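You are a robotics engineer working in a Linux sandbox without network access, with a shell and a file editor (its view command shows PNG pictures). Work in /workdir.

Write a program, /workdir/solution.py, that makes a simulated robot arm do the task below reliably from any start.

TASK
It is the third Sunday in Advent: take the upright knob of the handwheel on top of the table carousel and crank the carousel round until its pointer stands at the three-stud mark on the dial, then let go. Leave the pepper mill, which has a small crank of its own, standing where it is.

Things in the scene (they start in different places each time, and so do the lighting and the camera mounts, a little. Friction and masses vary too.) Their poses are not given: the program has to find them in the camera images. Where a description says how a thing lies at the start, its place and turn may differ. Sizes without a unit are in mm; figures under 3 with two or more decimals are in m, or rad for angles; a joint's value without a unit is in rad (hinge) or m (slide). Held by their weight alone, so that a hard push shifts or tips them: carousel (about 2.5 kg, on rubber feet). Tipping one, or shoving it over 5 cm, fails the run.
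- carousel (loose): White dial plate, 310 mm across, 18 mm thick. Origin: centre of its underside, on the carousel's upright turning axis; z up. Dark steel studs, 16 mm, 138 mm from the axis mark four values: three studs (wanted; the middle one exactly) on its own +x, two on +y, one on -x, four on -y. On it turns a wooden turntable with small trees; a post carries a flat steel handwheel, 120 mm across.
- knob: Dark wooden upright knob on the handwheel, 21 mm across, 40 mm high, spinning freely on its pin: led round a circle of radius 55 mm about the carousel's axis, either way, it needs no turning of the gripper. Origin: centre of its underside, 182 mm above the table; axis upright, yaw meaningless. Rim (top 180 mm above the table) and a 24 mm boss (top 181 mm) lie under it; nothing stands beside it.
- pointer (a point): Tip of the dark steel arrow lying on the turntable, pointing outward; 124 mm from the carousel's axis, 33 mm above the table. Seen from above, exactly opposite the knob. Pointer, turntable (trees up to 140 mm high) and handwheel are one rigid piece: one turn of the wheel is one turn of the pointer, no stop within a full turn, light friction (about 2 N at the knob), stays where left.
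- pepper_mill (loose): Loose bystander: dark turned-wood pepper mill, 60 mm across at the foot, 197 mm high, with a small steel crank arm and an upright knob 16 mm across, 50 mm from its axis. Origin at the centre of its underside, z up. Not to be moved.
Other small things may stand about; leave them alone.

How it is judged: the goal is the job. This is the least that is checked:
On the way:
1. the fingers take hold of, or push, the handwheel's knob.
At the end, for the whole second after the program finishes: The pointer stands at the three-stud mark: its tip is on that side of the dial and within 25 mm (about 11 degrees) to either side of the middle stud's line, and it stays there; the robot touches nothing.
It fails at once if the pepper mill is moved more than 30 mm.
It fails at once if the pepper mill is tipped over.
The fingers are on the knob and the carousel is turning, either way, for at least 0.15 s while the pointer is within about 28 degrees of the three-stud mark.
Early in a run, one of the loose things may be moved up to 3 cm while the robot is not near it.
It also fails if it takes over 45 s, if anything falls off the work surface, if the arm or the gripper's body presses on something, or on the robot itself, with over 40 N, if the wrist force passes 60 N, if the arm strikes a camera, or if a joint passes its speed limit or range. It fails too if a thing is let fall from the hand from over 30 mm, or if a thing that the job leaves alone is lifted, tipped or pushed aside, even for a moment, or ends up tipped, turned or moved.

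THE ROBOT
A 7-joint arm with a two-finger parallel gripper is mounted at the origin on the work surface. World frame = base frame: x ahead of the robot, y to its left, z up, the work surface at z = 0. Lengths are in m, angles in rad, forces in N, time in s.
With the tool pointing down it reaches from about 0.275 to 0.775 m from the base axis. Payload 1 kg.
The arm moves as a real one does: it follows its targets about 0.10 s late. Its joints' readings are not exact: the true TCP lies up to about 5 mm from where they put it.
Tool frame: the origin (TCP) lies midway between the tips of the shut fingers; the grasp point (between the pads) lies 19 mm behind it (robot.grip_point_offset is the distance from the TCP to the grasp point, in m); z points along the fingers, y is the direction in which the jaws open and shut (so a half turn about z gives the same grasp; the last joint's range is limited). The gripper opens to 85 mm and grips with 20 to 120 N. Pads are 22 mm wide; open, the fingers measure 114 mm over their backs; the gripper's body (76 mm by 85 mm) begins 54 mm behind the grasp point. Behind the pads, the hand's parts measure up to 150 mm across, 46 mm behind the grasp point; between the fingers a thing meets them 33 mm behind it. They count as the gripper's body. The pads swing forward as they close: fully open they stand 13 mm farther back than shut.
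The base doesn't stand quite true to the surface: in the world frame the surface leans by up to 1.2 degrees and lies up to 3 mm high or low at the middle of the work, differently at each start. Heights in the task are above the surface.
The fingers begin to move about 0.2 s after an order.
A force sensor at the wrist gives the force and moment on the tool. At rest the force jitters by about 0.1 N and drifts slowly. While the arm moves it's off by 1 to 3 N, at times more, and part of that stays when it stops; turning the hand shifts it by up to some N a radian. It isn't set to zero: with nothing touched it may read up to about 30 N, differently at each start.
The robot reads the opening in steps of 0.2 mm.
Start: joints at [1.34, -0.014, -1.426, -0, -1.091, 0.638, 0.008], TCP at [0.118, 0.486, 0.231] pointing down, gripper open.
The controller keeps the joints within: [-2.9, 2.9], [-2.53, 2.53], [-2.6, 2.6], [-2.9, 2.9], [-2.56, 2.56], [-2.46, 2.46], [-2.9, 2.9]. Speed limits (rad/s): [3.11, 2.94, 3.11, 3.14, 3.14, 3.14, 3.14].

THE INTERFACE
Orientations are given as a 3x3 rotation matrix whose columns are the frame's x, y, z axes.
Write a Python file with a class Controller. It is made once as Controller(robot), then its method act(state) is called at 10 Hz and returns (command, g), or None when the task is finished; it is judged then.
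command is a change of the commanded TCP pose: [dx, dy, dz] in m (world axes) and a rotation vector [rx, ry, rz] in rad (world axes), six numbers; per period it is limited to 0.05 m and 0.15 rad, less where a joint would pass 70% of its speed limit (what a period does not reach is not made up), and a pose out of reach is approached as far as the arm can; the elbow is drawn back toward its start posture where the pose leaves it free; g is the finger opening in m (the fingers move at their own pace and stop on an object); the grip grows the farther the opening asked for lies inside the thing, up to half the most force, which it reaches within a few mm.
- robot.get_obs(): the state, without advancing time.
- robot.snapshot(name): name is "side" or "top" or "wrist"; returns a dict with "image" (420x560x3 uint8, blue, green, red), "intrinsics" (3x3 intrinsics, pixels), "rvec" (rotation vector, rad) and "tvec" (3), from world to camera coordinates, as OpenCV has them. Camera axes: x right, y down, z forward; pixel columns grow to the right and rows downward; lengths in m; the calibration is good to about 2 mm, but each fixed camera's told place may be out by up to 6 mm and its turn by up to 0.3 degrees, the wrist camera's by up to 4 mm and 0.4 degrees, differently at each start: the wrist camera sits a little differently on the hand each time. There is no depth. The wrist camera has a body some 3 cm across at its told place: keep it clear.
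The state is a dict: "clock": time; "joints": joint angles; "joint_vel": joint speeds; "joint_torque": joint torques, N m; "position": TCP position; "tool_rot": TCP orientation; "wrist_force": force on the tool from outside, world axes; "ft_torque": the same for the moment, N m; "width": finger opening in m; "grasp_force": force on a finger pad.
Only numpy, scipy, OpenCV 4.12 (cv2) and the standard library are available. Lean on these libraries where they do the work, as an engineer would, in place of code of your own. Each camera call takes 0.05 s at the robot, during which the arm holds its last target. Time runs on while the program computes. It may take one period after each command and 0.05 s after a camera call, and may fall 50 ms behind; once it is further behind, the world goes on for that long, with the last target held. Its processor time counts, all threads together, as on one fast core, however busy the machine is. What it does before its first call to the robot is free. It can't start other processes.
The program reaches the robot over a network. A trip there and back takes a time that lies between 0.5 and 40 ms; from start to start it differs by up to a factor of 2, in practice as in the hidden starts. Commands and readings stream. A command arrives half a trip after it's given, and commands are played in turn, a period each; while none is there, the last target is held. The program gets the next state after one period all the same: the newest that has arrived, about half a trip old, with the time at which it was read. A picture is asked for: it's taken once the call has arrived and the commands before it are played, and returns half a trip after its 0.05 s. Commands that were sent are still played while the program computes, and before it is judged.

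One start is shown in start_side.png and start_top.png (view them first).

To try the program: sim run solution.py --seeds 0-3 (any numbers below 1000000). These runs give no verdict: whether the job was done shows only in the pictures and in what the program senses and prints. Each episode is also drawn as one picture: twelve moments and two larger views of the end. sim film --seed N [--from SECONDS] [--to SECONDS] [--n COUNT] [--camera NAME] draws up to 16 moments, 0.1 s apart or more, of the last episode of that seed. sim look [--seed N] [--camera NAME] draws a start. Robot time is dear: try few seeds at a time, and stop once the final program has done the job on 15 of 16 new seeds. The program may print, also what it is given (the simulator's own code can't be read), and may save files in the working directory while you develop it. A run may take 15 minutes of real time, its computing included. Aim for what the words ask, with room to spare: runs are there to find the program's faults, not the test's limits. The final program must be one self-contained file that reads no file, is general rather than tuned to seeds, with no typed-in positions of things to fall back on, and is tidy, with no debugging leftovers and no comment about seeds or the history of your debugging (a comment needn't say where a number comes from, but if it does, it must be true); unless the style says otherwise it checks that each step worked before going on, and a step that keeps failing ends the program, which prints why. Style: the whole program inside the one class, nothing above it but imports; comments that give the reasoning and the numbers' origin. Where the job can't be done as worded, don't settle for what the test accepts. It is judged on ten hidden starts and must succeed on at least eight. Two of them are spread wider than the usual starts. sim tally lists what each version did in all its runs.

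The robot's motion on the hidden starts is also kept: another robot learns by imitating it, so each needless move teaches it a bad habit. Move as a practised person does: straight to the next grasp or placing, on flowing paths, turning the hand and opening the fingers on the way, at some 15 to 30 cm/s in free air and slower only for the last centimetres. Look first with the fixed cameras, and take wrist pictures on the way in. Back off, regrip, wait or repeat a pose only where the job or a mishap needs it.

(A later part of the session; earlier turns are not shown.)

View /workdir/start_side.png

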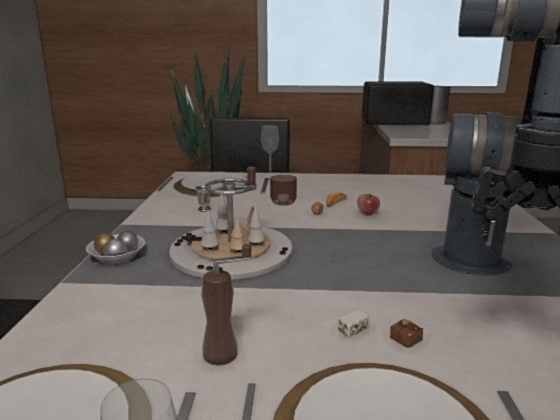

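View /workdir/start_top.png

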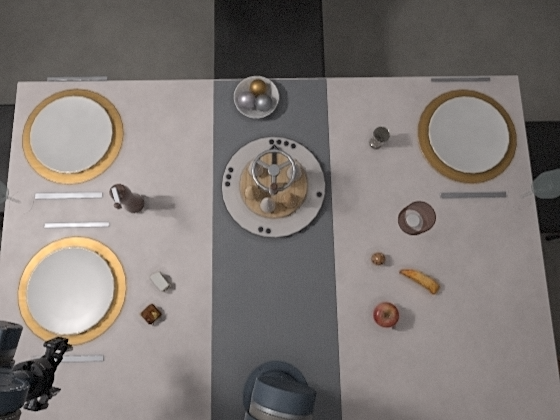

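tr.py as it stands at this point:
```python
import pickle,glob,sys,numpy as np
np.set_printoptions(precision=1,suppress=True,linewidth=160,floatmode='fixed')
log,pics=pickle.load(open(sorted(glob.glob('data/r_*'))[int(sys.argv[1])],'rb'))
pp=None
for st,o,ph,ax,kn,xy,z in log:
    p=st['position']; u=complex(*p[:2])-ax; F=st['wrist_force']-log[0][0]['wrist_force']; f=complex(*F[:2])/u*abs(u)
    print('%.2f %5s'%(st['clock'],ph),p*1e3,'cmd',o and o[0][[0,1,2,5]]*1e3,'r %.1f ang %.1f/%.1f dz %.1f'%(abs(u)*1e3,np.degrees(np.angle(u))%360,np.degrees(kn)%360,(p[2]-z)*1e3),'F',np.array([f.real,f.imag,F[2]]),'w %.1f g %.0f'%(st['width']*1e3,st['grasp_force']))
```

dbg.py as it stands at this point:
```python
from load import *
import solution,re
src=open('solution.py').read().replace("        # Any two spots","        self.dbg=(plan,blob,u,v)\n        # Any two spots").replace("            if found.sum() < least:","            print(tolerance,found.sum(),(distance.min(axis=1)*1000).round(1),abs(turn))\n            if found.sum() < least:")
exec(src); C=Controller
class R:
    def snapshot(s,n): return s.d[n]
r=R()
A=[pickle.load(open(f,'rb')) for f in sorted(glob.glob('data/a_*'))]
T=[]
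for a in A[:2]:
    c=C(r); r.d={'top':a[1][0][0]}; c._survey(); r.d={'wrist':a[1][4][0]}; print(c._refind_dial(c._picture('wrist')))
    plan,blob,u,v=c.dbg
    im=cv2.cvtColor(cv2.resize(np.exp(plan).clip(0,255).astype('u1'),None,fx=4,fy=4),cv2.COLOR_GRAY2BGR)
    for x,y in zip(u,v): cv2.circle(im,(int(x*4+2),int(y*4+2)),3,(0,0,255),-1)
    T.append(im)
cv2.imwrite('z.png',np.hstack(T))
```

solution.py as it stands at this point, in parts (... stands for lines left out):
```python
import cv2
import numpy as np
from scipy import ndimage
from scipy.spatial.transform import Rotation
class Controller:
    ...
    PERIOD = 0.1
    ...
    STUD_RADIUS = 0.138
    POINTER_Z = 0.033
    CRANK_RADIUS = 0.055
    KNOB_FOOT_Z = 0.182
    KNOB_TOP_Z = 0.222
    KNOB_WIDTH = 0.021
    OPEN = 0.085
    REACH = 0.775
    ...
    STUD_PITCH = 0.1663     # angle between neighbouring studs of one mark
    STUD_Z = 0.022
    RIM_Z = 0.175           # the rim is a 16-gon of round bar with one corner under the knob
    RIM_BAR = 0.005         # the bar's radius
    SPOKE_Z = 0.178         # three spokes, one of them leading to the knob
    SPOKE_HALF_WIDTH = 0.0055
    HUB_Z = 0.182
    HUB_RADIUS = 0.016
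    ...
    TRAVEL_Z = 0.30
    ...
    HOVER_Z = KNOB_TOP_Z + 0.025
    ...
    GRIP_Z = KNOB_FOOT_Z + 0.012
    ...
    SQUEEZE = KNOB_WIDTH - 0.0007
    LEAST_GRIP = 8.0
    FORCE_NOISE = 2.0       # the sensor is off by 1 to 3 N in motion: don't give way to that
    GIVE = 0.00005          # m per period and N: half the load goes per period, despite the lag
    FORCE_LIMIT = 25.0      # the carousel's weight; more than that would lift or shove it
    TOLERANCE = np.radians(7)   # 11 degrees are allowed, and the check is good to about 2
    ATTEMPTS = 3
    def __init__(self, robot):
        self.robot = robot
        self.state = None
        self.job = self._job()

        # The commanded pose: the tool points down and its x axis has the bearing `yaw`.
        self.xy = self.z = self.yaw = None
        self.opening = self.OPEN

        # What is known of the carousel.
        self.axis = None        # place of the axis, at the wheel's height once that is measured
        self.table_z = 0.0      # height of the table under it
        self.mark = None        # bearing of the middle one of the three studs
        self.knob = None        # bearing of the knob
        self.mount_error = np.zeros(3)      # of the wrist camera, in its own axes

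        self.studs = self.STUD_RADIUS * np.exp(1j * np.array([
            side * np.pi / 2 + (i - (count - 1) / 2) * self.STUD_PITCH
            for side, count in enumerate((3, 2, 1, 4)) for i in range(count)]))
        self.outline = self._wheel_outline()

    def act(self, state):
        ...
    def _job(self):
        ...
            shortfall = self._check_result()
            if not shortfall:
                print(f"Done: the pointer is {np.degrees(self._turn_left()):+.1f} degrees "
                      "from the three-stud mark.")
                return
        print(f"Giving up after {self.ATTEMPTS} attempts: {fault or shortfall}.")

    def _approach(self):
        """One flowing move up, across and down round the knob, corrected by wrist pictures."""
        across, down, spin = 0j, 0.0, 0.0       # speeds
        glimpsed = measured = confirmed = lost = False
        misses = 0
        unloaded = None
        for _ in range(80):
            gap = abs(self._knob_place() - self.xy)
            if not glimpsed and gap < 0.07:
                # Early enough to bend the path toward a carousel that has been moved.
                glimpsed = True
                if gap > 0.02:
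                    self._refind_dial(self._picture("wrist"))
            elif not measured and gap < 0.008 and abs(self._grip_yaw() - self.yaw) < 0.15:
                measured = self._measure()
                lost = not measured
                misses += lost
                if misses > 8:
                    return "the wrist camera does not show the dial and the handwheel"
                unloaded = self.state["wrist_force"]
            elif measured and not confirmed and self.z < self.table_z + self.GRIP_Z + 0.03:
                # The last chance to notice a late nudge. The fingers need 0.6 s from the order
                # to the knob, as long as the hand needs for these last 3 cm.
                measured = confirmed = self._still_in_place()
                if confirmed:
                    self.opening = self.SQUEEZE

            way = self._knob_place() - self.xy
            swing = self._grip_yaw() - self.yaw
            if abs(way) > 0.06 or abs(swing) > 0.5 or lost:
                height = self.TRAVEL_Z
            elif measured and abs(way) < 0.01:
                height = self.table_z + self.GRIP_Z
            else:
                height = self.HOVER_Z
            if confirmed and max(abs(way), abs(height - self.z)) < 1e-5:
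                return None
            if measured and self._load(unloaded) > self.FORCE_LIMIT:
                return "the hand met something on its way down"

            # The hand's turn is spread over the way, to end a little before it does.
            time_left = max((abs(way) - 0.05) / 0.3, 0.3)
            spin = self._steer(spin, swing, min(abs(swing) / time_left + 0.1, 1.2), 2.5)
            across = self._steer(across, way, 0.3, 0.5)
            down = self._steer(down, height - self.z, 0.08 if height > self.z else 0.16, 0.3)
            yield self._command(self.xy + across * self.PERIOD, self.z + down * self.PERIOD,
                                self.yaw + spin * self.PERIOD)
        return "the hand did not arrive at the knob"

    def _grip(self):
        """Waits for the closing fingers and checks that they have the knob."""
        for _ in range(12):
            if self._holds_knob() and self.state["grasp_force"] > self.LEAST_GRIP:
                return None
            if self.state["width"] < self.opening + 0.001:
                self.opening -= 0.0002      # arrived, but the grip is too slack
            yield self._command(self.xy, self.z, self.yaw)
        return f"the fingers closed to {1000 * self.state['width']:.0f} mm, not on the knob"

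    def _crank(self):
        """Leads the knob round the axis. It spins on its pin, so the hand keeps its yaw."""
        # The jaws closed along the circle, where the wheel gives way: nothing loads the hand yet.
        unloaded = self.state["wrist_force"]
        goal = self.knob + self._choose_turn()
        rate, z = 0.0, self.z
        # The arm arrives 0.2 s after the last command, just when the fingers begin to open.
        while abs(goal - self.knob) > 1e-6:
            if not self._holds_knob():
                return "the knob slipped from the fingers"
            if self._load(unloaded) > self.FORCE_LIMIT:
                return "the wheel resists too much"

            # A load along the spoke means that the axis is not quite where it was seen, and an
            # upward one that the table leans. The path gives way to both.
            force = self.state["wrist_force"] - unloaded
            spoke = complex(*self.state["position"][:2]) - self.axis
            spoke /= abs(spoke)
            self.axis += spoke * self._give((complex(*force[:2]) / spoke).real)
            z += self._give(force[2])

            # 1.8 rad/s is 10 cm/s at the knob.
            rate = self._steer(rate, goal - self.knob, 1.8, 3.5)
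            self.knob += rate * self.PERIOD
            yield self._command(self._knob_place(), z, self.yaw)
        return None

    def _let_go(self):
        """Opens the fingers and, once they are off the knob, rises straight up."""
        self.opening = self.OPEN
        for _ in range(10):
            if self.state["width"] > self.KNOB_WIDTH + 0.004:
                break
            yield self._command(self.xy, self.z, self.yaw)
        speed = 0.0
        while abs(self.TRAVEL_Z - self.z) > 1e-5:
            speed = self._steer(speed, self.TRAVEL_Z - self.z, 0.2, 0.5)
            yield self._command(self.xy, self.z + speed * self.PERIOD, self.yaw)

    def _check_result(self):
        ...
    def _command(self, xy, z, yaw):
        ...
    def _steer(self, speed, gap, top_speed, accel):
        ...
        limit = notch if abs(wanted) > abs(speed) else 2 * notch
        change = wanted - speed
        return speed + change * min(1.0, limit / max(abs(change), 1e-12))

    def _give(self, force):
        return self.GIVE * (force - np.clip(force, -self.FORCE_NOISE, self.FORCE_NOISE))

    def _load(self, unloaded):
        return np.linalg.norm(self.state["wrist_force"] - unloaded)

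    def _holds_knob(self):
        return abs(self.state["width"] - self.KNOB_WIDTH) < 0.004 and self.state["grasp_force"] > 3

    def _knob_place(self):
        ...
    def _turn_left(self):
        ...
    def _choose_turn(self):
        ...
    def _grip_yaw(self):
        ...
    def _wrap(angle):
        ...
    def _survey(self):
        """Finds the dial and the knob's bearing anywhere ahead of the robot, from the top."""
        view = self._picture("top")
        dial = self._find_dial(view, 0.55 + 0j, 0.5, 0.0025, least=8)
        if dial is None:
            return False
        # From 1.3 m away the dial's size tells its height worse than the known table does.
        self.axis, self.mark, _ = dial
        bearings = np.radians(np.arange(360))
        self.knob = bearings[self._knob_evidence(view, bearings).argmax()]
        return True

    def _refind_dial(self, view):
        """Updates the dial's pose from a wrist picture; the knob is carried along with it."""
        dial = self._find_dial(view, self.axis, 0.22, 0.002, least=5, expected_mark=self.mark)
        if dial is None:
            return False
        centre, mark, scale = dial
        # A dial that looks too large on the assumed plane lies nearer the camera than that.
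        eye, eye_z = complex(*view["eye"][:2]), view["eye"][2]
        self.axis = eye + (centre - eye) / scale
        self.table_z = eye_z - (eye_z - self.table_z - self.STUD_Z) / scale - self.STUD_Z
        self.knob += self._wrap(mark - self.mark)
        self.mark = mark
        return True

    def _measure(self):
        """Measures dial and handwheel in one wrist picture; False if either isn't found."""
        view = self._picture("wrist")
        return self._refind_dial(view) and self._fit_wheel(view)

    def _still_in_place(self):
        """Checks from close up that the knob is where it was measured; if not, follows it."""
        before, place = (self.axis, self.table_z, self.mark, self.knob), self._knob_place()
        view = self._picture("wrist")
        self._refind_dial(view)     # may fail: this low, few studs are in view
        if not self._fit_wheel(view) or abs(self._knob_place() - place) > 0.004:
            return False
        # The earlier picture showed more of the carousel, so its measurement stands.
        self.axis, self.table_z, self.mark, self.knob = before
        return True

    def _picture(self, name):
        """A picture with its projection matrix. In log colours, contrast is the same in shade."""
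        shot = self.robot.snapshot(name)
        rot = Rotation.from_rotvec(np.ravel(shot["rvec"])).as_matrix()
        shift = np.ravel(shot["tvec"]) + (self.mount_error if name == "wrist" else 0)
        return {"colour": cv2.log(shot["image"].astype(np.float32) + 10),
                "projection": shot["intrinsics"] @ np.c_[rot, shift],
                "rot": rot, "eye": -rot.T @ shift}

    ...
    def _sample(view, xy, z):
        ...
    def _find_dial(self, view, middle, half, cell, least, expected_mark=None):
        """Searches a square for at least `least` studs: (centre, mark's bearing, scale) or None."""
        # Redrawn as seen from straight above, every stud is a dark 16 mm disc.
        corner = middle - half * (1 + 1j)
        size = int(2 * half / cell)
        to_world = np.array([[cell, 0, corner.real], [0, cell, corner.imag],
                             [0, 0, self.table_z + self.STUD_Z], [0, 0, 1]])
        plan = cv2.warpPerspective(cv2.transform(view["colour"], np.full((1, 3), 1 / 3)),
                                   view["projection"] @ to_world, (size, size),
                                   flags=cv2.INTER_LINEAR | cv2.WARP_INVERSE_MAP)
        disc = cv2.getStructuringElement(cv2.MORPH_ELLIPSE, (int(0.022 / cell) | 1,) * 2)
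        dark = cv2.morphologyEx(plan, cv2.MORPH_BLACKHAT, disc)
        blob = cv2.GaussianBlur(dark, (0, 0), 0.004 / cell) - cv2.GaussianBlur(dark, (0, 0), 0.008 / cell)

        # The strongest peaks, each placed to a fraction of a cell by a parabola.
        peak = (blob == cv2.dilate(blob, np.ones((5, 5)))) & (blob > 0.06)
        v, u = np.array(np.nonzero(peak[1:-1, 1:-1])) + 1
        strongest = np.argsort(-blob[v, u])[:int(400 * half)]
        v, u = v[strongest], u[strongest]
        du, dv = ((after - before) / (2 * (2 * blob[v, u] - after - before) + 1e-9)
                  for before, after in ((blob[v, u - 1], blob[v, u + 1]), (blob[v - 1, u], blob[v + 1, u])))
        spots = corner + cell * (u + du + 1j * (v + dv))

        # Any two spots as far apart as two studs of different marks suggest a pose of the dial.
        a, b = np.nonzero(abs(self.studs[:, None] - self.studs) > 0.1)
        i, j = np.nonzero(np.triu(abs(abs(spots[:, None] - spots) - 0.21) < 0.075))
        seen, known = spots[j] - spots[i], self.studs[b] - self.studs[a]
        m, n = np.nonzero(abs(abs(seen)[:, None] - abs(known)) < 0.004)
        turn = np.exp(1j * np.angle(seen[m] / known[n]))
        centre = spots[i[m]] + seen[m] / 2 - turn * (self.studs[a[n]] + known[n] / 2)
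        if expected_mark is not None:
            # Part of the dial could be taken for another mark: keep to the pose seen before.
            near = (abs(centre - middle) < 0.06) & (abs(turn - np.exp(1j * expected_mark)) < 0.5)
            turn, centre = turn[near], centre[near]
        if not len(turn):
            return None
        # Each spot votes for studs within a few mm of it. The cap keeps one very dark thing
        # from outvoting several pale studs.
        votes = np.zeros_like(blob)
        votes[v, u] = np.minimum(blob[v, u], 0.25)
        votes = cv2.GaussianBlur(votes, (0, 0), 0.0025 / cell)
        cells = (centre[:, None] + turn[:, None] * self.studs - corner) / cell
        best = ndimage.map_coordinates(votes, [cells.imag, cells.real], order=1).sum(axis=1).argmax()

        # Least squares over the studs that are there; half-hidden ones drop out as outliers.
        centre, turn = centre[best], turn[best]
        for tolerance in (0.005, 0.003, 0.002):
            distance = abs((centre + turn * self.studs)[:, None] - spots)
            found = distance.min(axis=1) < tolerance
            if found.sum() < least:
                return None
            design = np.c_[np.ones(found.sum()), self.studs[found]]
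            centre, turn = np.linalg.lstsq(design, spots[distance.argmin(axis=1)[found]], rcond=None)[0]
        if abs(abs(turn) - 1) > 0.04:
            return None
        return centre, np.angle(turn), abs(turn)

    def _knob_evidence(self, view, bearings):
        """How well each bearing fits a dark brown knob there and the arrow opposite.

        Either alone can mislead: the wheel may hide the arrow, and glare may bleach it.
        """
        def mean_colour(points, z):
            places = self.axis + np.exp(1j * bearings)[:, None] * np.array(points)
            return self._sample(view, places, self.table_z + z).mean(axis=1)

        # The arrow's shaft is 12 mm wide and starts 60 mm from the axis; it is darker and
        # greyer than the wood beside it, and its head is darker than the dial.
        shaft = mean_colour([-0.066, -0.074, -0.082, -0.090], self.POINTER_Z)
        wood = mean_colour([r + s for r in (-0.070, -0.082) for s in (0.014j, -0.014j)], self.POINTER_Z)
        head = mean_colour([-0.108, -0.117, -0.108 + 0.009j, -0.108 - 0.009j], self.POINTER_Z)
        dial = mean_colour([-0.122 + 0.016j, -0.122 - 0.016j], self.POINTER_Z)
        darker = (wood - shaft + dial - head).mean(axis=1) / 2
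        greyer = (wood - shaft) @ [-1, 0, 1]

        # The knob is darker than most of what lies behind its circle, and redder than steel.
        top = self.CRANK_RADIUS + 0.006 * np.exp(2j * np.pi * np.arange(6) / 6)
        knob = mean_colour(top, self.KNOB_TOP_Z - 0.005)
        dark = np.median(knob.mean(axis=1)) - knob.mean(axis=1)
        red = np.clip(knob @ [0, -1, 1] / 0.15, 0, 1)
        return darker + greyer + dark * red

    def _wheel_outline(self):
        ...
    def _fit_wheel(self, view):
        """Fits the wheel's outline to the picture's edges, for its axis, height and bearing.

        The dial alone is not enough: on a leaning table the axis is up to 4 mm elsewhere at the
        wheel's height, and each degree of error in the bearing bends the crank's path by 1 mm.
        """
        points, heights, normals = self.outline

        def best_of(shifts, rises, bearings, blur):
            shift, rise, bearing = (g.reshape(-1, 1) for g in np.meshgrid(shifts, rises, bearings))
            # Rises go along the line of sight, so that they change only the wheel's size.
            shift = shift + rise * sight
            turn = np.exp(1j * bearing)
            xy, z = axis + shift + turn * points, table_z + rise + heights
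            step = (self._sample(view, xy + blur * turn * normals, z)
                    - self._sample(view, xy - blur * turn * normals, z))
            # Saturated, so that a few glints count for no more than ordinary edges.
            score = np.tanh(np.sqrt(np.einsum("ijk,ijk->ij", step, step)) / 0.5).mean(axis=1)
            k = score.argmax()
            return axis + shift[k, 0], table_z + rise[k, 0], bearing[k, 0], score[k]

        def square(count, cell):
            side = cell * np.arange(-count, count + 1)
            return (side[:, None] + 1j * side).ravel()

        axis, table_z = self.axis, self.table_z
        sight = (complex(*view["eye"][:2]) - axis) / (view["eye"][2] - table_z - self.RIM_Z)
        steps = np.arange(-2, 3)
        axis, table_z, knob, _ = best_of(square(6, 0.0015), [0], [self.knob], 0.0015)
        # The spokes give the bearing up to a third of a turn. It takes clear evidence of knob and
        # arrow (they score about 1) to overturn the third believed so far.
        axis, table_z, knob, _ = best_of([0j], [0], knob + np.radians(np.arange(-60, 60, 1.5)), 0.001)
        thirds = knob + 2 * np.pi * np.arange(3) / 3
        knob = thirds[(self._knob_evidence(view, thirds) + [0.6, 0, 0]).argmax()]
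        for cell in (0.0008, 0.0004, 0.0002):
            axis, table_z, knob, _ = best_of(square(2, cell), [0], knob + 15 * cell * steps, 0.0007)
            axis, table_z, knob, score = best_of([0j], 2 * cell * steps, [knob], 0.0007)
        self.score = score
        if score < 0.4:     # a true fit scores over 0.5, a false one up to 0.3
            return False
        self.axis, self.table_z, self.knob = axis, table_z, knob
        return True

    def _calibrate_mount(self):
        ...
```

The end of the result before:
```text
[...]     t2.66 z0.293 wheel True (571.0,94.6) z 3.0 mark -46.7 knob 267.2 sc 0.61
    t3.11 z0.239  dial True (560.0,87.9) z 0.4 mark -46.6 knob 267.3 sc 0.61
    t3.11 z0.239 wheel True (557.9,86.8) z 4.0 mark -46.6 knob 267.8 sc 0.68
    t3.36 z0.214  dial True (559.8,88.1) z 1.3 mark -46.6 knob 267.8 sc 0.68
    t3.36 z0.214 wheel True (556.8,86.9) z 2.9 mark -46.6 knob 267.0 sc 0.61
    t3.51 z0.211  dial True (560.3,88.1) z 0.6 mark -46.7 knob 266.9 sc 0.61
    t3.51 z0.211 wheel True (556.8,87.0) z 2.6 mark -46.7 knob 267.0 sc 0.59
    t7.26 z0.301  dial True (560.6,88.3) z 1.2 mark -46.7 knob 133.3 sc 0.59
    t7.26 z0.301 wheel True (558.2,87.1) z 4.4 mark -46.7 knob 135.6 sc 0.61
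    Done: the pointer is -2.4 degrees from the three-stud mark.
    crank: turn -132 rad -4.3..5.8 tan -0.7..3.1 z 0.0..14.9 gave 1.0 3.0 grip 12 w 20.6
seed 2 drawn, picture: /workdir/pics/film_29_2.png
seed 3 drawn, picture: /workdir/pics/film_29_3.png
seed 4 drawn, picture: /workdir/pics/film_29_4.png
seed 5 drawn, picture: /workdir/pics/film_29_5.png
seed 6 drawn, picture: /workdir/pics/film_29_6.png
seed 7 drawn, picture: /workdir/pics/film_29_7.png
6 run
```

```bash
cd /workdir; for i in 1 2 3 4 5 6; do python3 tr.py -$i | tail -1; done; for i in 1 2 3 4 5 6; do if python3 tr.py -$i | tail -1 | grep -q '^9.17'; then python3 tr.py -$i | sed -n 20,52p; fi; done; sim film --seed 5 --from 2.5 --to 4.0 --n 16 --camera wrist
```

```text
7.26    go [519.0 127.3 301.1] cmd None r 56.2 ang 134.2/135.6 dz 1.1 F [-0.0 -0.0  0.5] w 85.0 g 0
6.77    go [456.2 -88.7 301.0] cmd None r 54.1 ang 156.6/159.0 dz 1.0 F [-0.3 -0.5  0.2] w 85.0 g 0
9.17    go [460.0 209.0 300.6] cmd None r 53.9 ang 143.6/145.8 dz 0.6 F [-0.1 -0.1  1.4] w 85.0 g 0
7.26    go [545.6 109.1 304.0] cmd None r 55.0 ang 109.7/110.9 dz 4.0 F [-0.3  0.5  0.9] w 85.0 g 0
7.76    go [637.3 -38.9 304.0] cmd None r 53.1 ang 111.3/109.6 dz 4.0 F [ 0.0 -0.7  0.5] w 85.0 g 0
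7.16    go [ 614.8 -131.4  303.9] cmd None r 52.8 ang 193.5/193.4 dz 3.9 F [0.2 0.2 0.1] w 85.0 g 0
2.06   app [451.8 160.4 303.1] cmd [ 11.7 -10.8  -6.0   3.0] r 77.3 ang 184.7/225.1 dz 12.1 F [-0.9 -0.4  1.2] w 85.0 g 0
2.16   app [463.8 150.0 300.4] cmd [ 8.1 -7.5 -9.0  0.0] r 67.1 ang 194.4/225.1 dz 18.4 F [-0.5  0.1  1.5] w 85.0 g 0
2.26   app [475.3 139.0 294.5] cmd [  4.3  -4.9 -12.0 -19.1] r 60.3 ang 204.9/223.6 dz 24.5 F [0.7 0.7 0.2] w 85.0 g 0
2.41   app [486.0 131.0 284.4] cmd [  0.7  -0.8 -15.0  -8.1] r 55.3 ang 217.1/223.6 dz 29.4 F [1.7 0.6 0.3] w 85.0 g 0
2.51   app [490.7 128.7 274.3] cmd [  0.0   0.0 -16.0   0.0] r 53.2 ang 222.2/223.6 dz 35.3 F [-0.4  1.2  0.9] w 85.0 g 0
2.61   app [490.7 127.2 256.9] cmd [  0.0   0.0 -14.4   0.0] r 54.2 ang 223.4/223.6 dz 32.3 F [-0.8  0.1  1.0] w 85.0 g 0
2.71   app [489.4 126.9 239.2] cmd [  0.0   0.0 -11.4   0.0] r 55.4 ang 222.7/223.6 dz 26.1 F [-1.0  0.0  0.3] w 85.0 g 0
2.86   app [488.6 126.7 222.2] cmd [ 0.0  0.0 -8.4  0.0] r 56.0 ang 222.3/223.6 dz 17.5 F [ 0.6 -0.6 -0.3] w 85.0 g 0
2.96   app [490.9 127.3 214.8] cmd [ 0.0  0.0 -5.4  0.0] r 54.0 ang 223.5/223.6 dz 15.5 F [-0.5  1.4  0.6] w 85.0 g 0
3.06   app [490.2 127.1 205.9] cmd [ 0.0  0.0 -2.2  0.0] r 54.5 ang 223.2/223.6 dz 8.7 F [ 0.3  0.7 -0.3] w 72.9 g 0
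3.16  grip [489.6 126.9 199.6] cmd [0.0 0.0 0.0 0.0] r 55.1 ang 222.8/223.6 dz 2.5 F [0.7 1.1 0.2] w 58.7 g 0
3.26  grip [489.8 126.9 197.5] cmd [0.0 0.0 0.0 0.0] r 55.0 ang 223.0/223.6 dz 0.4 F [0.2 0.0 0.4] w 43.5 g 0
3.36  grip [490.2 126.8 197.5] cmd [0.0 0.0 0.0 0.0] r 54.8 ang 223.3/223.6 dz 0.4 F [-0.1  0.1  0.2] w 27.8 g 0
3.46 crank [490.6 126.7 197.6] cmd [-1.3  1.4  0.0  0.0] r 54.6 ang 223.7/221.6 dz 0.5 F [2.3 1.3 5.8] w 20.6 g 12
3.56 crank [490.6 126.8 197.6] cmd [-2.5  3.0  0.0  0.0] r 54.5 ang 223.7/217.5 dz 0.5 F [1.8 1.0 6.0] w 20.6 g 12
3.66 crank [490.6 127.0 197.4] cmd [-3.2  4.8 -0.3  0.0] r 54.5 ang 223.5/211.5 dz 0.6 F [-1.4  6.0 -1.4] w 20.4 g 4
3.76    go [490.0 130.0 195.8] cmd [0.0 0.0 0.0 0.0] r 52.9 ang 220.7/211.5 dz -1.0 F [-3.3  4.5  2.4] w 20.3 g 2
3.86    go [485.9 134.2 195.0] cmd [0.0 0.0 0.0 0.0] r 53.6 ang 214.4/211.5 dz -1.8 F [-1.8  2.3  1.6] w 20.3 g 1
3.96    go [484.0 135.6 195.6] cmd [0.0 0.0 0.0 0.0] r 54.4 ang 212.1/211.5 dz -1.3 F [-0.8  1.4 -1.3] w 20.3 g 1
4.06    go [483.9 135.6 196.1] cmd [0.0 0.0 5.0 0.0] r 54.5 ang 212.0/211.5 dz -5.7 F [-1.2  4.0 -2.9] w 33.5 g 2
4.16    go [483.6 135.5 196.5] cmd [ 0.0  0.0 10.0  0.0] r 54.8 ang 211.9/211.5 dz -15.3 F [-1.2  4.2 -3.6] w 48.5 g 2
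4.26    go [481.2 135.0 199.0] cmd [ 0.0  0.0 15.0  0.0] r 57.1 ang 211.1/211.5 dz -27.9 F [-1.6  1.5 -2.0] w 63.2 g 1
4.36    go [480.5 135.2 210.1] cmd [ 0.0  0.0 20.0  0.0] r 57.6 ang 210.6/211.5 dz -36.8 F [-1.6  0.7 -0.1] w 77.1 g 0
4.46    go [482.3 135.9 228.0] cmd [ 0.0  0.0 20.0  0.0] r 55.7 ang 210.9/211.5 dz -38.9 F [-1.9 -1.2  0.7] w 85.0 g 0
4.56    go [483.0 136.1 248.5] cmd [ 0.0  0.0 15.9  0.0] r 54.9 ang 211.1/211.5 dz -34.2 F [-0.1 -0.7 -0.1] w 85.0 g 0
4.66    go [483.6 136.2 268.9] cmd [ 0.0  0.0 10.9  0.0] r 54.4 ang 211.3/211.5 dz -24.7 F [-1.3  0.6 -0.7] w 85.0 g 0
4.76    go [484.1 136.4 286.2] cmd [0.0 0.0 5.9 0.0] r 53.9 ang 211.4/211.5 dz -13.3 F [-0.7 -1.6  0.6] w 85.0 g 0
4.86    go [484.0 136.4 298.1] cmd [0.0 0.0 0.5 0.0] r 53.9 ang 211.4/211.5 dz -1.9 F [ 0.3 -1.6  1.0] w 85.0 g 0
4.96   app [483.8 136.3 303.5] cmd [ -2.7   4.2   0.0 -25.0] r 46.7 ang 244.3/169.9 dz 3.5 F [-0.2 -0.5  0.4] w 85.0 g 0
5.16   app [483.0 136.7 301.9] cmd [ -5.4   8.4   0.0 -50.0] r 46.7 ang 243.3/169.9 dz 1.9 F [-0.4  1.7  0.3] w 85.0 g 0
5.26   app [480.9 140.9 301.5] cmd [ -8.1  12.7   0.0 -75.0] r 44.1 ang 238.3/169.9 dz 1.5 F [-0.1  1.3  0.5] w 85.0 g 0
5.36   app [475.0 149.4 299.7] cmd [  -8.4   13.1    0.0 -100.0] r 41.1 ang 225.0/169.9 dz -0.3 F [-1.2 -0.3 -1.1] w 85.0 g 0
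5.46   app [466.9 161.6 299.0] cmd [  -5.7    8.9    0.0 -120.0] r 40.8 ang 204.4/169.9 dz -1.0 F [-1.2 -1.0 -2.2] w 85.0 g 0
picture: /workdir/pics/part_1_5.png
```

View /workdir/pics/part_1_5.png

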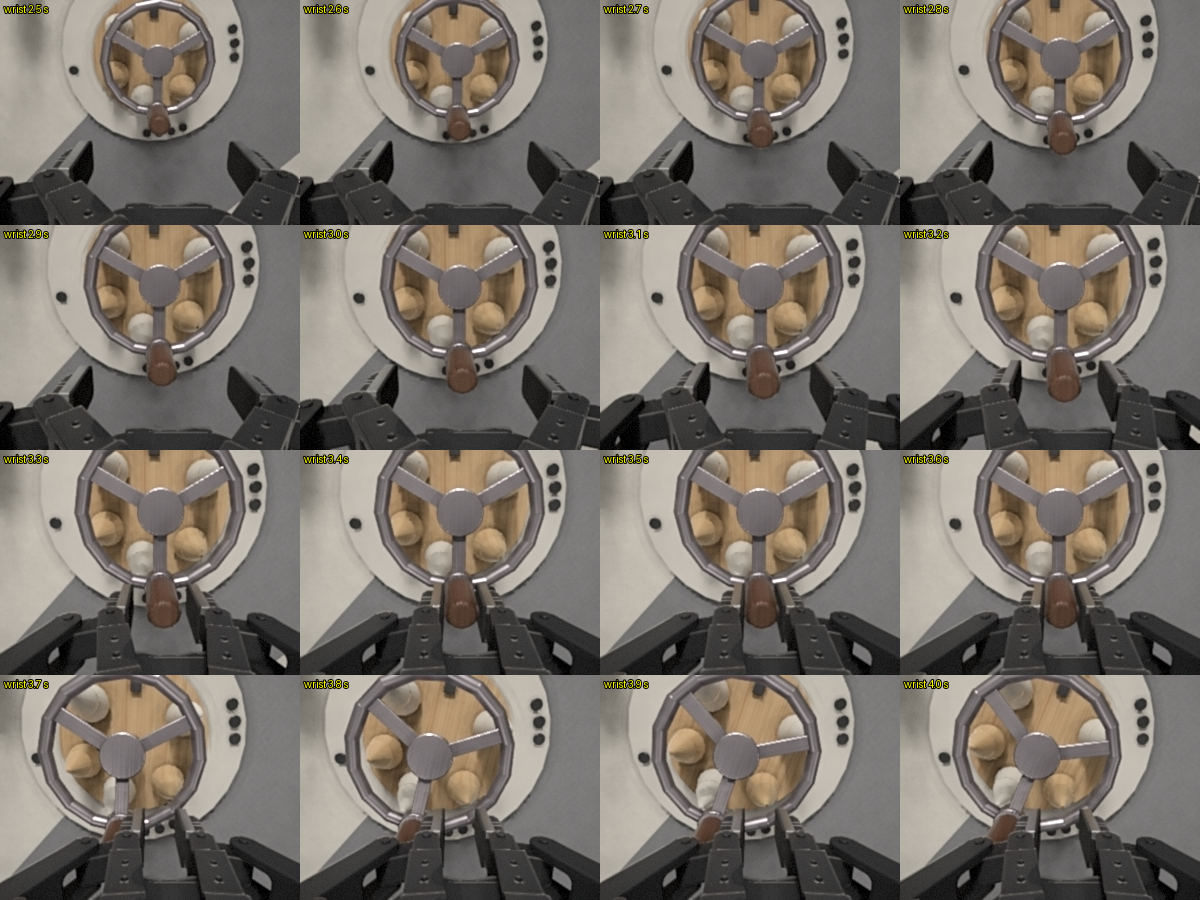

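```bash
cd /workdir; cat > exp.txt <<'E'

B=Controller
class Controller(B):
    def _job(s):
        s._survey(); a=s.axis; m=s.mark
        while s.state['clock']<7:
            yield np.zeros(6),0.085
            if s.state['clock']>1.5:
                s._survey()
                if abs(s.axis-a)>0.003: print('moved by t=%.2f  %.0f mm %.1f deg'%(s.state['clock'],abs(s.axis-a)*1e3,np.degrees(s.mark-m))); return
        print('not moved')
E
cat solution.py exp.txt > probe3.py; sim run probe3.py --seeds 20-35 | grep moved
```

```text
    not moved
    not moved
    not moved
    not moved
    not moved
    not moved
    not moved
    not moved
    not moved
    not moved
    not moved
    not moved
    not moved
    not moved
    not moved
    not moved
```

```bash
cd /workdir; python3 - <<'E'
s=open('solution.py').read()
def rep(a,b):
    global s
    assert s.count(a)==1,a
    s=s.replace(a,b)
def block(a,b,new):
    global s
    s=s[:s.index(a)]+new+s[s.index(b):]
block("    def _approach","    def _crank",'''    def _approach(self):
        """One flowing move up, across and down round the knob, corrected by wrist pictures."""
        # A short way is taken more gently, which gives an early nudge time to come first.
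        pace = np.clip(abs(self._knob_place() - self.xy) / 2.6, 0.16, 0.3)
        across, down, spin = 0j, 0.0, 0.0       # speeds
        glimpsed = confirmed = False
        grip_z = None                           # known once the wheel is measured
        misses = 0
        for _ in range(80):
            gap = abs(self._knob_place() - self.xy)
            if not glimpsed and gap < 0.06:
                # Early enough to bend the path toward a carousel that has been moved.
                glimpsed = True
                if gap > 0.02:
                    self._refind_dial(self._picture("wrist"))
            elif grip_z is None and gap < 0.008 and abs(self._grip_yaw() - self.yaw) < 0.15:
                if self._measure():
                    grip_z = self.table_z + self.GRIP_Z
                    self.unloaded = self.state["wrist_force"]
                elif (misses := misses + 1) > 8:
                    return "the wrist camera does not show the dial and the handwheel"
            elif grip_z is not None and not confirmed and self.z < grip_z + 0.03:
                # A last look, for a late nudge. The open fingers clear the knob by 32 mm on
                # each side, so the hand can still follow one without backing off.
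                view = self._picture("wrist")
                confirmed = self._refind_dial(view) or self._fit_wheel(view)
                if not confirmed:
                    return "the carousel is no longer where it was measured"

            way = self._knob_place() - self.xy
            swing = self._grip_yaw() - self.yaw
            if grip_z is None:
                far = abs(way) > 0.06 or abs(swing) > 0.5
                height = self.TRAVEL_Z if far or misses else self.HOVER_Z
            else:
                if self._load() > self.FORCE_LIMIT:
                    return "the hand met something on its way down"
                height = grip_z if abs(way) < 0.025 else min(self.z, self.HOVER_Z)
            if confirmed and abs(way) < 0.01:
                # The fingers need 0.6 s from the order to the knob, as the hand does from here.
                self.opening = self.SQUEEZE
                if max(abs(way), abs(grip_z - self.z)) < 1e-5:
                    return None

            # The hand's turn is spread over the way, to end a little before it does.
            time_left = max((abs(way) - 0.05) / pace, 0.3)
            spin = self._steer(spin, swing, min(abs(swing) / time_left + 0.1, 1.2), 2.5)
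            across = self._steer(across, way, pace, 0.5)
            down = self._steer(down, height - self.z, 0.08 if height > self.z else 0.16, 0.3)
            yield self._command(self.xy + across * self.PERIOD, self.z + down * self.PERIOD,
                                self.yaw + spin * self.PERIOD)
        return "the hand did not arrive at the knob"

    def _grip(self):
        """Waits for the closing fingers and checks that they have the knob."""
        for _ in range(12):
            if self._holds_knob() and self.state["grasp_force"] > self.LEAST_GRIP:
                return None
            if self.state["width"] > self.KNOB_WIDTH + 0.01:
                self.unloaded = self.state["wrist_force"]   # at rest and not yet touching
            elif self.state["width"] < self.opening + 0.001:
                self.opening -= 0.0002                      # arrived, but the grip is slack
            yield self._command(self.xy, self.z, self.yaw)
        return "the fingers closed without finding the knob"

''')
rep('''        # The jaws closed along the circle, where the wheel gives way: nothing loads the hand yet.
        unloaded = self.state["wrist_force"]
''','')
rep("if self._load(unloaded) >","if self._load() >")
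rep('''force = self.state["wrist_force"] - unloaded''','''force = self.state["wrist_force"] - self.unloaded''')
rep('''    def _load(self, unloaded):
        return np.linalg.norm(self.state["wrist_force"] - unloaded)''','''    def _load(self):
        return np.linalg.norm(self.state["wrist_force"] - self.unloaded)''')
rep('''        self.opening = self.OPEN

        # What is known of the carousel.
        self.axis = None        # place of the axis, at the wheel's height once that is measured
''','''        self.opening = self.OPEN
        self.unloaded = None    # what the force sensor reads with nothing touched

        # What is known of the carousel.
        self.dial = None        # place of the dial's centre
        self.axis = None        # place of the wheel's centre: not quite the same if the table leans
''')
rep('''        self.axis, self.mark, _ = dial
''','''        self.dial, self.mark, _ = dial
        self.axis = self.dial
''')
rep("self._knob_evidence(view, bearings).argmax()","self._knob_evidence(view, self.axis, bearings).argmax()")
rep("def _knob_evidence(self, view, bearings)","def _knob_evidence(self, view, axis, bearings)")
rep("places = self.axis + ","places = axis + ")
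rep("self._knob_evidence(view, thirds) + [0.6, 0, 0]","self._knob_evidence(view, axis, thirds) + [0.4, 0, 0]")
rep("the knob is carried along with it","the wheel is carried along with it")
rep("self._find_dial(view, self.axis, 0.22","self._find_dial(view, self.dial, 0.22")
rep('''        self.axis = eye + (centre - eye) / scale
''','''        centre = eye + (centre - eye) / scale
''')
rep('''        self.knob += self._wrap(mark - self.mark)
        self.mark = mark
''','''        self.axis += centre - self.dial
        self.knob += self._wrap(mark - self.mark)
        self.dial, self.mark = centre, mark
''')
block("    def _still_in_place","    def _picture","")
rep("abs(known)) < 0.004)","abs(known)) < 0.005)")
open('solution.py','w').write(s)
E
cat > dbg.py <<'E'
import pickle,glob,cv2,numpy as np
src=open('solution.py').read().replace("            if found.sum() < least:","            print(tolerance,found.sum(),(distance.min(axis=1)*1000).round(1),abs(turn))\n            if found.sum() < least:")
exec(src)
class R:
    def snapshot(s,n): return s.p
r=R()
for f in sorted(glob.glob('data/r_*'))[-6:]:
    log,pics=pickle.load(open(f,'rb'))
    if abs(log[-1][0]['clock']-6.77)<.02:
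        c=Controller(r); r.p=pics[0][1]; c._survey(); r.p=pics[2][1]; print(c._refind_dial(c._picture('wrist')))
        cv2.imwrite('z.png',np.hstack([p[1]['image'] for p in pics[2:5]]))
E
python3 dbg.py
```

View /workdir/z.png

```text
0.005 10 [0.4 0.2 0.5 0.2 0.2 0.7 0.8 0.8 0.4 0.8] 1.0
0.003 10 [0.5 0.2 0.5 0.4 0.3 0.4 0.3 0.4 0.2 0.6] 0.9995015606879383
0.002 10 [0.5 0.2 0.5 0.4 0.3 0.4 0.3 0.4 0.2 0.6] 0.9995015606879383
0.005 7 [26.   3.2  0.6  2.1  2.2  3.5  5.3  0.6 21.3  4.2] 1.0
0.003 7 [25.8  2.6  1.8  1.1  0.5  1.   3.7  2.2 21.8  2.9] 1.0124081515052465
0.002 4 [25.8  2.6  1.8  1.1  0.5  1.   3.7  2.2 21.8  2.9] 1.0124081515052465
False
```

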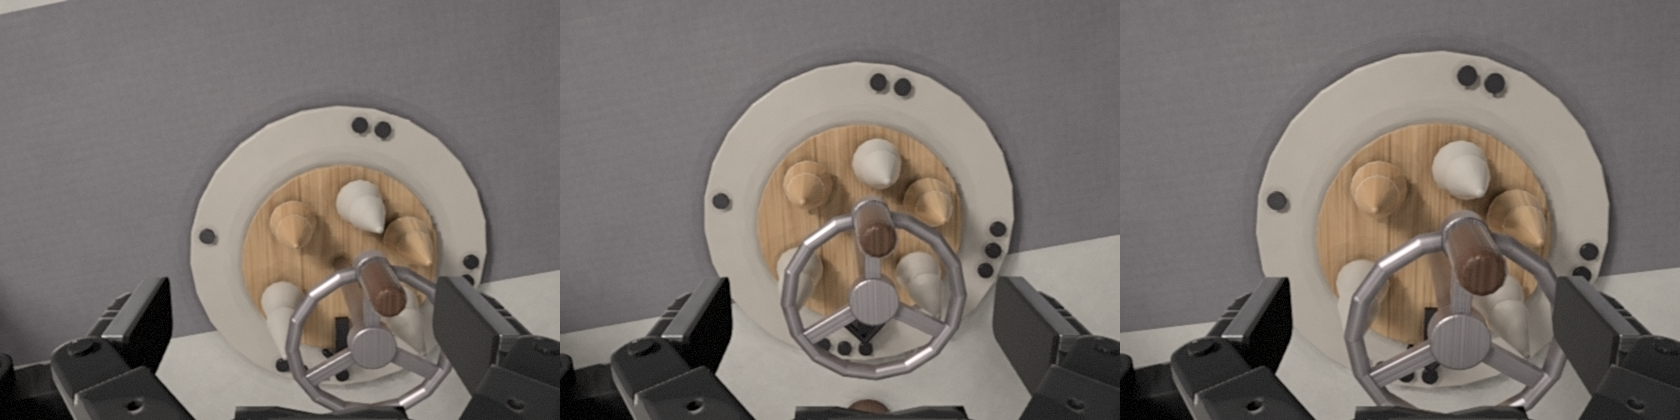

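```bash
cd /workdir; python3 - <<'E'
s=open('solution.py').read()
def rep(a,b):
    global s
    assert s.count(a)==1,a
    s=s.replace(a,b)
rep('''        # The spokes give the bearing up to a third of a turn. It takes clear evidence of knob and
        # arrow (they score about 1) to overturn the third believed so far.
''','')
rep('''        thirds = knob + 2 * np.pi * np.arange(3) / 3
        knob = thirds[(self._knob_evidence(view, axis, thirds) + [0.4, 0, 0]).argmax()]
''','')
rep('''        return self._refind_dial(view) and self._fit_wheel(view)
''','''        if not (self._refind_dial(view) and self._fit_wheel(view)):
            return False
        # The spokes give the bearing only up to a third of a turn. It takes clear evidence of
        # knob and arrow (they score about 1) to overturn the third believed so far.
        thirds = self.knob + 2 * np.pi * np.arange(3) / 3
        self.knob = thirds[(self._knob_evidence(view, thirds) + [0.4, 0, 0]).argmax()]
        return True
''')
rep("self._knob_evidence(view, self.axis, bearings).argmax()","self._knob_evidence(view, bearings).argmax()")
rep("def _knob_evidence(self, view, axis, bearings)","def _knob_evidence(self, view, bearings)")
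rep("places = axis + ","places = self.axis + ")
open('solution.py','w').write(s)
w=open('wrap.txt').read()
w=w.replace("L[0][0]['wrist_force']","s.unloaded")
w+='''    def _knob_evidence(s,v,b):
        e=super()._knob_evidence(v,b)
        if len(b)==3: print('     thirds',e.round(2))
        else: print('     top ev %.2f / %.2f'%(e.max(),e[abs(s._wrap(b-b[e.argmax()]))>.4].max()))
        return e
'''
open('wrap.txt','w').write(w)
E
cat solution.py wrap.txt > dev.py; sim run dev.py --seeds 8-15 | grep -v drawn
```

```text
seed 8: ran (8.31 s)
  peaks (forces smoothed over 0.04 s; joint_speed as a share of its limit): {'wrist_N': 15.94, 'joint_speed': 0.21}
  printed:
         top ev 1.67 / 0.20
    t0.00 z0.231 top True (468.4,80.7) z 0.0 mark 49.5 knob 129.0 sc 0.00
    t2.60 z0.301  dial True (483.1,90.7) z -2.5 mark 49.9 knob 129.4 sc 0.80
    t2.96 z0.292  dial True (483.1,91.2) z -2.8 mark 50.0 knob 129.5 sc 0.80
    t2.96 z0.292 wheel True (484.3,92.3) z -0.4 mark 50.0 knob 128.0 sc 0.55
         thirds [ 1.63 -0.11 -0.15]
    t3.51 z0.224  dial True (484.3,92.7) z -2.9 mark 50.0 knob 128.0 sc 0.55
    t6.96 z0.302  dial True (481.7,91.5) z -6.3 mark 50.3 knob 230.3 sc 0.55
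    t6.96 z0.302 wheel True (481.8,92.5) z -3.5 mark 50.3 knob 228.7 sc 0.65
         thirds [1.15 0.08 0.08]
    Done: the pointer is +1.6 degrees from the three-stud mark.
    crank: turn 100 rad -4.2..9.8 tan -3.5..1.1 z -14.1..14.5 gave 1.2 -0.4 grip 12 w 20.6
seed 9: ran (8.71 s)
  peaks (forces smoothed over 0.04 s; joint_speed as a share of its limit): {'wrist_N': 14.37, 'joint_speed': 0.22}
  printed:
         top ev 1.93 / 0.62
    t0.00 z0.231 top True (664.6,66.7) z 0.0 mark 47.7 knob 93.0 sc 0.00
    t2.70 z0.301  dial True (678.8,77.2) z -3.6 mark 48.3 knob 93.7 sc 0.58
    t3.16 z0.283  dial True (678.4,77.3) z -4.4 mark 48.4 knob 93.8 sc 0.58
    t3.16 z0.283 wheel True (679.9,78.8) z -2.4 mark 48.4 knob 93.0 sc 0.49
         thirds [ 0.5  -0.08  0.03]
    t3.61 z0.223  dial True (679.8,78.7) z -4.7 mark 48.5 knob 93.0 sc 0.49
    t7.36 z0.303  dial True (678.6,79.6) z -4.4 mark 48.3 knob 228.3 sc 0.49
    t7.36 z0.303 wheel True (679.3,78.5) z -1.6 mark 48.3 knob 225.8 sc 0.54
         thirds [1.17 0.15 0.1 ]
    Done: the pointer is +2.5 degrees from the three-stud mark.
    crank: turn 133 rad -3.4..8.5 tan -3.4..1.3 z -10.8..12.0 gave 0.8 2.2 grip 11 w 20.6
seed 10: ran (9.21 s)
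  peaks (forces smoothed over 0.04 s; joint_speed as a share of its limit): {'wrist_N': 14.54, 'joint_speed': 0.24}
  printed:
         top ev 1.42 / 0.32
    t0.00 z0.231 top True (600.5,-110.9) z 0.0 mark -60.4 knob 299.0 sc 0.00
    t2.90 z0.303  dial True (603.2,-108.9) z -2.4 mark -59.7 knob 299.7 sc 0.80
    t3.36 z0.285  dial True (609.5,-129.1) z -3.8 mark -59.8 knob 299.6 sc 0.80
    t3.36 z0.285 wheel True (610.9,-130.2) z 0.2 mark -59.8 knob 302.0 sc 0.62
         thirds [ 1.34  0.06 -0.08]
    t3.71 z0.242  dial True (610.6,-130.4) z -4.3 mark -59.9 knob 301.9 sc 0.62
    t7.86 z0.304  dial True (611.3,-130.7) z -2.4 mark -59.5 knob 120.5 sc 0.62
    t7.86 z0.304 wheel True (611.2,-129.7) z -0.4 mark -59.5 knob 121.8 sc 0.64
         thirds [ 0.95  0.05 -0.09]
    Done: the pointer is -1.3 degrees from the three-stud mark.
    crank: turn 176 rad -11.4..1.5 tan -3.8..-0.3 z -2.4..13.0 gave 0.9 2.9 grip 11 w 20.6
seed 11: ran (11.57 s)
  peaks (forces smoothed over 0.04 s; joint_speed as a share of its limit): {'wrist_N': 24.69, 'joint_speed': 0.2}
  printed:
         top ev 1.70 / 0.34
    t0.00 z0.231 top True (544.3,-4.7) z 0.0 mark -80.9 knob 200.0 sc 0.00
    t2.70 z0.303  dial True (553.3,-5.4) z -2.2 mark -80.7 knob 200.2 sc 0.74
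    t3.06 z0.293  dial True (543.8,20.8) z -5.6 mark -80.6 knob 200.3 sc 0.74
    t3.06 z0.293 wheel True (542.5,24.2) z -4.4 mark -80.6 knob 199.8 sc 0.43
         thirds [ 0.66  0.04 -0.  ]
    t3.81 z0.230  dial True (541.5,25.3) z -5.8 mark -80.6 knob 199.7 sc 0.43
    Letting go: the wheel resists too much.
    t6.06 z0.302  dial True (540.8,25.0) z -3.4 mark -80.6 knob 187.7 sc 0.43
    t6.06 z0.302 wheel True (541.5,24.9) z -4.2 mark -80.6 knob 187.6 sc 0.56
         thirds [ 0.87 -0.04  0.01]
    t6.31 z0.300  dial True (541.6,24.5) z -4.9 mark -80.9 knob 187.3 sc 0.56
    t6.31 z0.300 wheel True (541.6,24.8) z -4.1 mark -80.9 knob 187.3 sc 0.56
         thirds [ 0.9  -0.09 -0.  ]
    t6.97 z0.223  dial True (541.4,25.1) z -6.6 mark -80.7 knob 187.5 sc 0.56
    t10.22 z0.301  dial True (541.5,25.0) z -1.7 mark -80.8 knob 99.2 sc 0.56
    t10.22 z0.301 wheel True (541.4,24.7) z -2.1 mark -80.8 knob 100.0 sc 0.62
         thirds [0.77 0.01 0.04]
    Done: the pointer is -0.8 degrees from the three-stud mark.
    crank: turn -98 rad -3.8..11.1 tan -0.8..3.0 z 2.1..18.3 gave 0.4 3.2 grip 11 w 20.6
seed 12: ran (13.77 s)
  peaks (forces smoothed over 0.04 s; joint_speed as a share of its limit): {'wrist_N': 22.08, 'joint_speed': 0.36}
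  printed:
         top ev 1.43 / 0.17
    t0.00 z0.231 top True (441.5,215.3) z 0.0 mark -55.2 knob 269.0 sc 0.00
    t2.50 z0.303  dial True (428.2,222.6) z -1.7 mark -55.0 knob 269.2 sc 0.72
    t2.86 z0.295  dial True (427.0,221.4) z -7.0 mark -54.7 knob 269.5 sc 0.72
    t2.86 z0.295 wheel True (426.1,224.6) z -2.2 mark -54.7 knob 270.1 sc 0.62
         thirds [ 0.51 -0.11  0.11]
    t3.41 z0.223  dial True (427.9,225.5) z -3.2 mark -55.1 knob 269.6 sc 0.62
    t7.26 z0.301  dial True (441.2,239.2) z -7.7 mark -61.2 knob 118.8 sc 0.62
    t7.26 z0.301 wheel True (442.9,237.9) z -6.1 mark -61.2 knob 146.3 sc 0.57
         thirds [ 1.08  0.04 -0.02]
    t9.21 z0.294  dial True (442.5,240.9) z -8.7 mark -61.2 knob 146.4 sc 0.57
    t9.21 z0.294 wheel True (441.7,241.4) z -5.5 mark -61.2 knob 147.0 sc 0.60
         thirds [ 1.18 -0.11  0.09]
    t9.77 z0.224  dial True (441.9,241.0) z -8.2 mark -61.3 knob 146.9 sc 0.60
    t12.42 z0.300  dial True (442.5,241.4) z -6.5 mark -61.3 knob 118.7 sc 0.60
    t12.42 z0.300 wheel True (442.0,241.4) z -4.5 mark -61.3 knob 119.2 sc 0.62
         thirds [1.01 0.09 0.25]
    Done: the pointer is -0.5 degrees from the three-stud mark.
    crank: turn -149 rad -4.4..7.0 tan -1.5..4.8 z -15.0..18.9 gave 21.0 -0.1 grip 11 w 20.6
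seed 13: ran (8.11 s)
  peaks (forces smoothed over 0.04 s; joint_speed as a share of its limit): {'wrist_N': 15.39, 'joint_speed': 0.17}
  printed:
         top ev 1.11 / 0.16
    t0.00 z0.231 top True (533.5,102.1) z 0.0 mark -41.0 knob 225.0 sc 0.00
    t2.60 z0.303  dial True (518.6,72.1) z -2.1 mark -40.6 knob 225.4 sc 0.62
    t3.05 z0.297  dial True (518.7,72.3) z -1.0 mark -40.6 knob 225.4 sc 0.62
    t3.05 z0.297 wheel True (519.6,72.1) z 2.2 mark -40.6 knob 224.6 sc 0.59
         thirds [ 0.57 -0.05  0.11]
    t3.51 z0.239  dial True (519.4,72.1) z -0.9 mark -40.6 knob 224.6 sc 0.59
    t6.76 z0.303  dial True (519.4,70.6) z -2.7 mark -40.5 knob 139.5 sc 0.59
    t6.76 z0.303 wheel True (520.5,71.1) z -1.1 mark -40.5 knob 141.6 sc 0.53
         thirds [0.8  0.09 0.16]
    Done: the pointer is -2.2 degrees from the three-stud mark.
    crank: turn -83 rad -4.9..5.1 tan 0.1..2.8 z -8.3..16.8 gave 0.5 1.9 grip 11 w 20.6
seed 14: ran (8.81 s)
  peaks (forces smoothed over 0.04 s; joint_speed as a share of its limit): {'wrist_N': 14.71, 'joint_speed': 0.23}
  printed:
         top ev 1.32 / 0.34
    t0.00 z0.231 top True (499.2,-92.2) z 0.0 mark 62.1 knob 91.0 sc 0.00
    t2.70 z0.303  dial True (522.3,-99.7) z -0.0 mark 62.3 knob 91.2 sc 0.55
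    t3.15 z0.294  dial True (522.5,-100.2) z 0.9 mark 62.3 knob 91.2 sc 0.55
    t3.15 z0.294 wheel True (521.2,-98.7) z 0.9 mark 62.3 knob 89.6 sc 0.50
         thirds [ 0.82 -0.01 -0.02]
    t3.61 z0.240  dial True (521.5,-98.7) z 0.4 mark 62.4 knob 89.6 sc 0.50
    t7.46 z0.302  dial True (523.4,-100.4) z 0.4 mark 63.2 knob 243.2 sc 0.50
    t7.46 z0.302 wheel True (524.0,-100.9) z 2.8 mark 63.2 knob 239.1 sc 0.58
         thirds [0.76 0.08 0.13]
    Done: the pointer is +4.1 degrees from the three-stud mark.
    crank: turn 151 rad -7.8..8.9 tan -3.6..0.2 z -12.5..15.0 gave 1.0 -0.2 grip 12 w 20.6
seed 15: ran (12.76 s)
  peaks (forces smoothed over 0.04 s; joint_speed as a share of its limit): {'wrist_N': 17.44, 'joint_speed': 0.26}
  printed:
         top ev 1.07 / 0.45
    t0.00 z0.231 top True (646.6,168.5) z 0.0 mark -78.3 knob 293.0 sc 0.00
    t2.70 z0.302  dial True (650.5,164.8) z 0.5 mark -77.9 knob 293.4 sc 0.57
    t3.06 z0.294  dial True (649.5,165.4) z -1.9 mark -77.9 knob 293.4 sc 0.57
    t3.06 z0.294 wheel True (648.4,165.0) z 3.3 mark -77.9 knob 295.8 sc 0.45
         thirds [ 0.44 -0.19  0.07]
    t3.51 z0.239  dial True (646.3,166.0) z -3.8 mark -77.9 knob 295.7 sc 0.45
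    t8.06 z0.303  dial False (648.7,163.9) z -3.8 mark -77.9 knob 102.1 sc 0.45
    t8.06 z0.303  dial False (648.7,163.9) z -3.8 mark -77.9 knob 102.1 sc 0.45
    t8.06 z0.303  dial False (648.7,163.9) z -3.8 mark -77.9 knob 102.1 sc 0.45
    t8.52 z0.291  dial False (648.7,163.9) z -3.8 mark -77.9 knob 102.1 sc 0.45
    t8.67 z0.277  dial False (648.7,163.9) z -3.8 mark -77.9 knob 102.1 sc 0.45
    t8.82 z0.276  dial False (648.7,163.9) z -3.8 mark -77.9 knob 102.1 sc 0.45
    t8.97 z0.279  dial False (648.7,163.9) z -3.8 mark -77.9 knob 102.1 sc 0.45
    t9.12 z0.280  dial False (648.7,163.9) z -3.8 mark -77.9 knob 102.1 sc 0.45
    t9.28 z0.289  dial False (648.7,163.9) z -3.8 mark -77.9 knob 102.1 sc 0.45
    t9.43 z0.300  dial False (648.7,163.9) z -3.8 mark -77.9 knob 102.1 sc 0.45
    t9.57 z0.304  dial False (648.7,163.9) z -3.8 mark -77.9 knob 102.1 sc 0.45
    t9.72 z0.302  dial False (648.7,163.9) z -3.8 mark -77.9 knob 102.1 sc 0.45
    Letting go: the wrist camera does not show the dial and the handwheel.
    t9.72 z0.302  dial False (648.7,163.9) z -3.8 mark -77.9 knob 102.1 sc 0.45
    t9.72 z0.302  dial False (648.7,163.9) z -3.8 mark -77.9 knob 102.1 sc 0.45
    t9.72 z0.302  dial False (648.7,163.9) z -3.8 mark -77.9 knob 102.1 sc 0.45
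    t10.03 z0.301  dial False (648.7,163.9) z -3.8 mark -77.9 knob 102.1 sc 0.45
    t10.19 z0.299  dial False (648.7,163.9) z -3.8 mark -77.9 knob 102.1 sc 0.45
    t10.34 z0.298  dial False (648.7,163.9) z -3.8 mark -77.9 knob 102.1 sc 0.45
    t10.49 z0.298  dial False (648.7,163.9) z -3.8 mark -77.9 knob 102.1 sc 0.45
    t10.64 z0.298  dial False (648.7,163.9) z -3.8 mark -77.9 knob 102.1 sc 0.45
    t10.79 z0.299  dial False (648.7,163.9) z -3.8 mark -77.9 knob 102.1 sc 0.45
    t10.95 z0.300  dial False (648.7,163.9) z -3.8 mark -77.9 knob 102.1 sc 0.45
    t11.10 z0.300  dial False (648.7,163.9) z -3.8 mark -77.9 knob 102.1 sc 0.45
    t11.25 z0.300  dial False (648.7,163.9) z -3.8 mark -77.9 knob 102.1 sc 0.45
    Letting go: the wrist camera does not show the dial and the handwheel.
    t11.25 z0.300  dial False (648.7,163.9) z -3.8 mark -77.9 knob 102.1 sc 0.45
    t11.25 z0.300  dial False (648.7,163.9) z -3.8 mark -77.9 knob 102.1 sc 0.45
    t11.25 z0.300  dial False (648.7,163.9) z -3.8 mark -77.9 knob 102.1 sc 0.45
    Giving up after 3 attempts: the wrist camera does not show the dial and the handwheel.
    crank: turn 164 rad -4.9..11.2 tan -16.2..-2.9 z -3.3..5.1 gave 3.1 0.5 grip 15 w 19.7
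8 run
```

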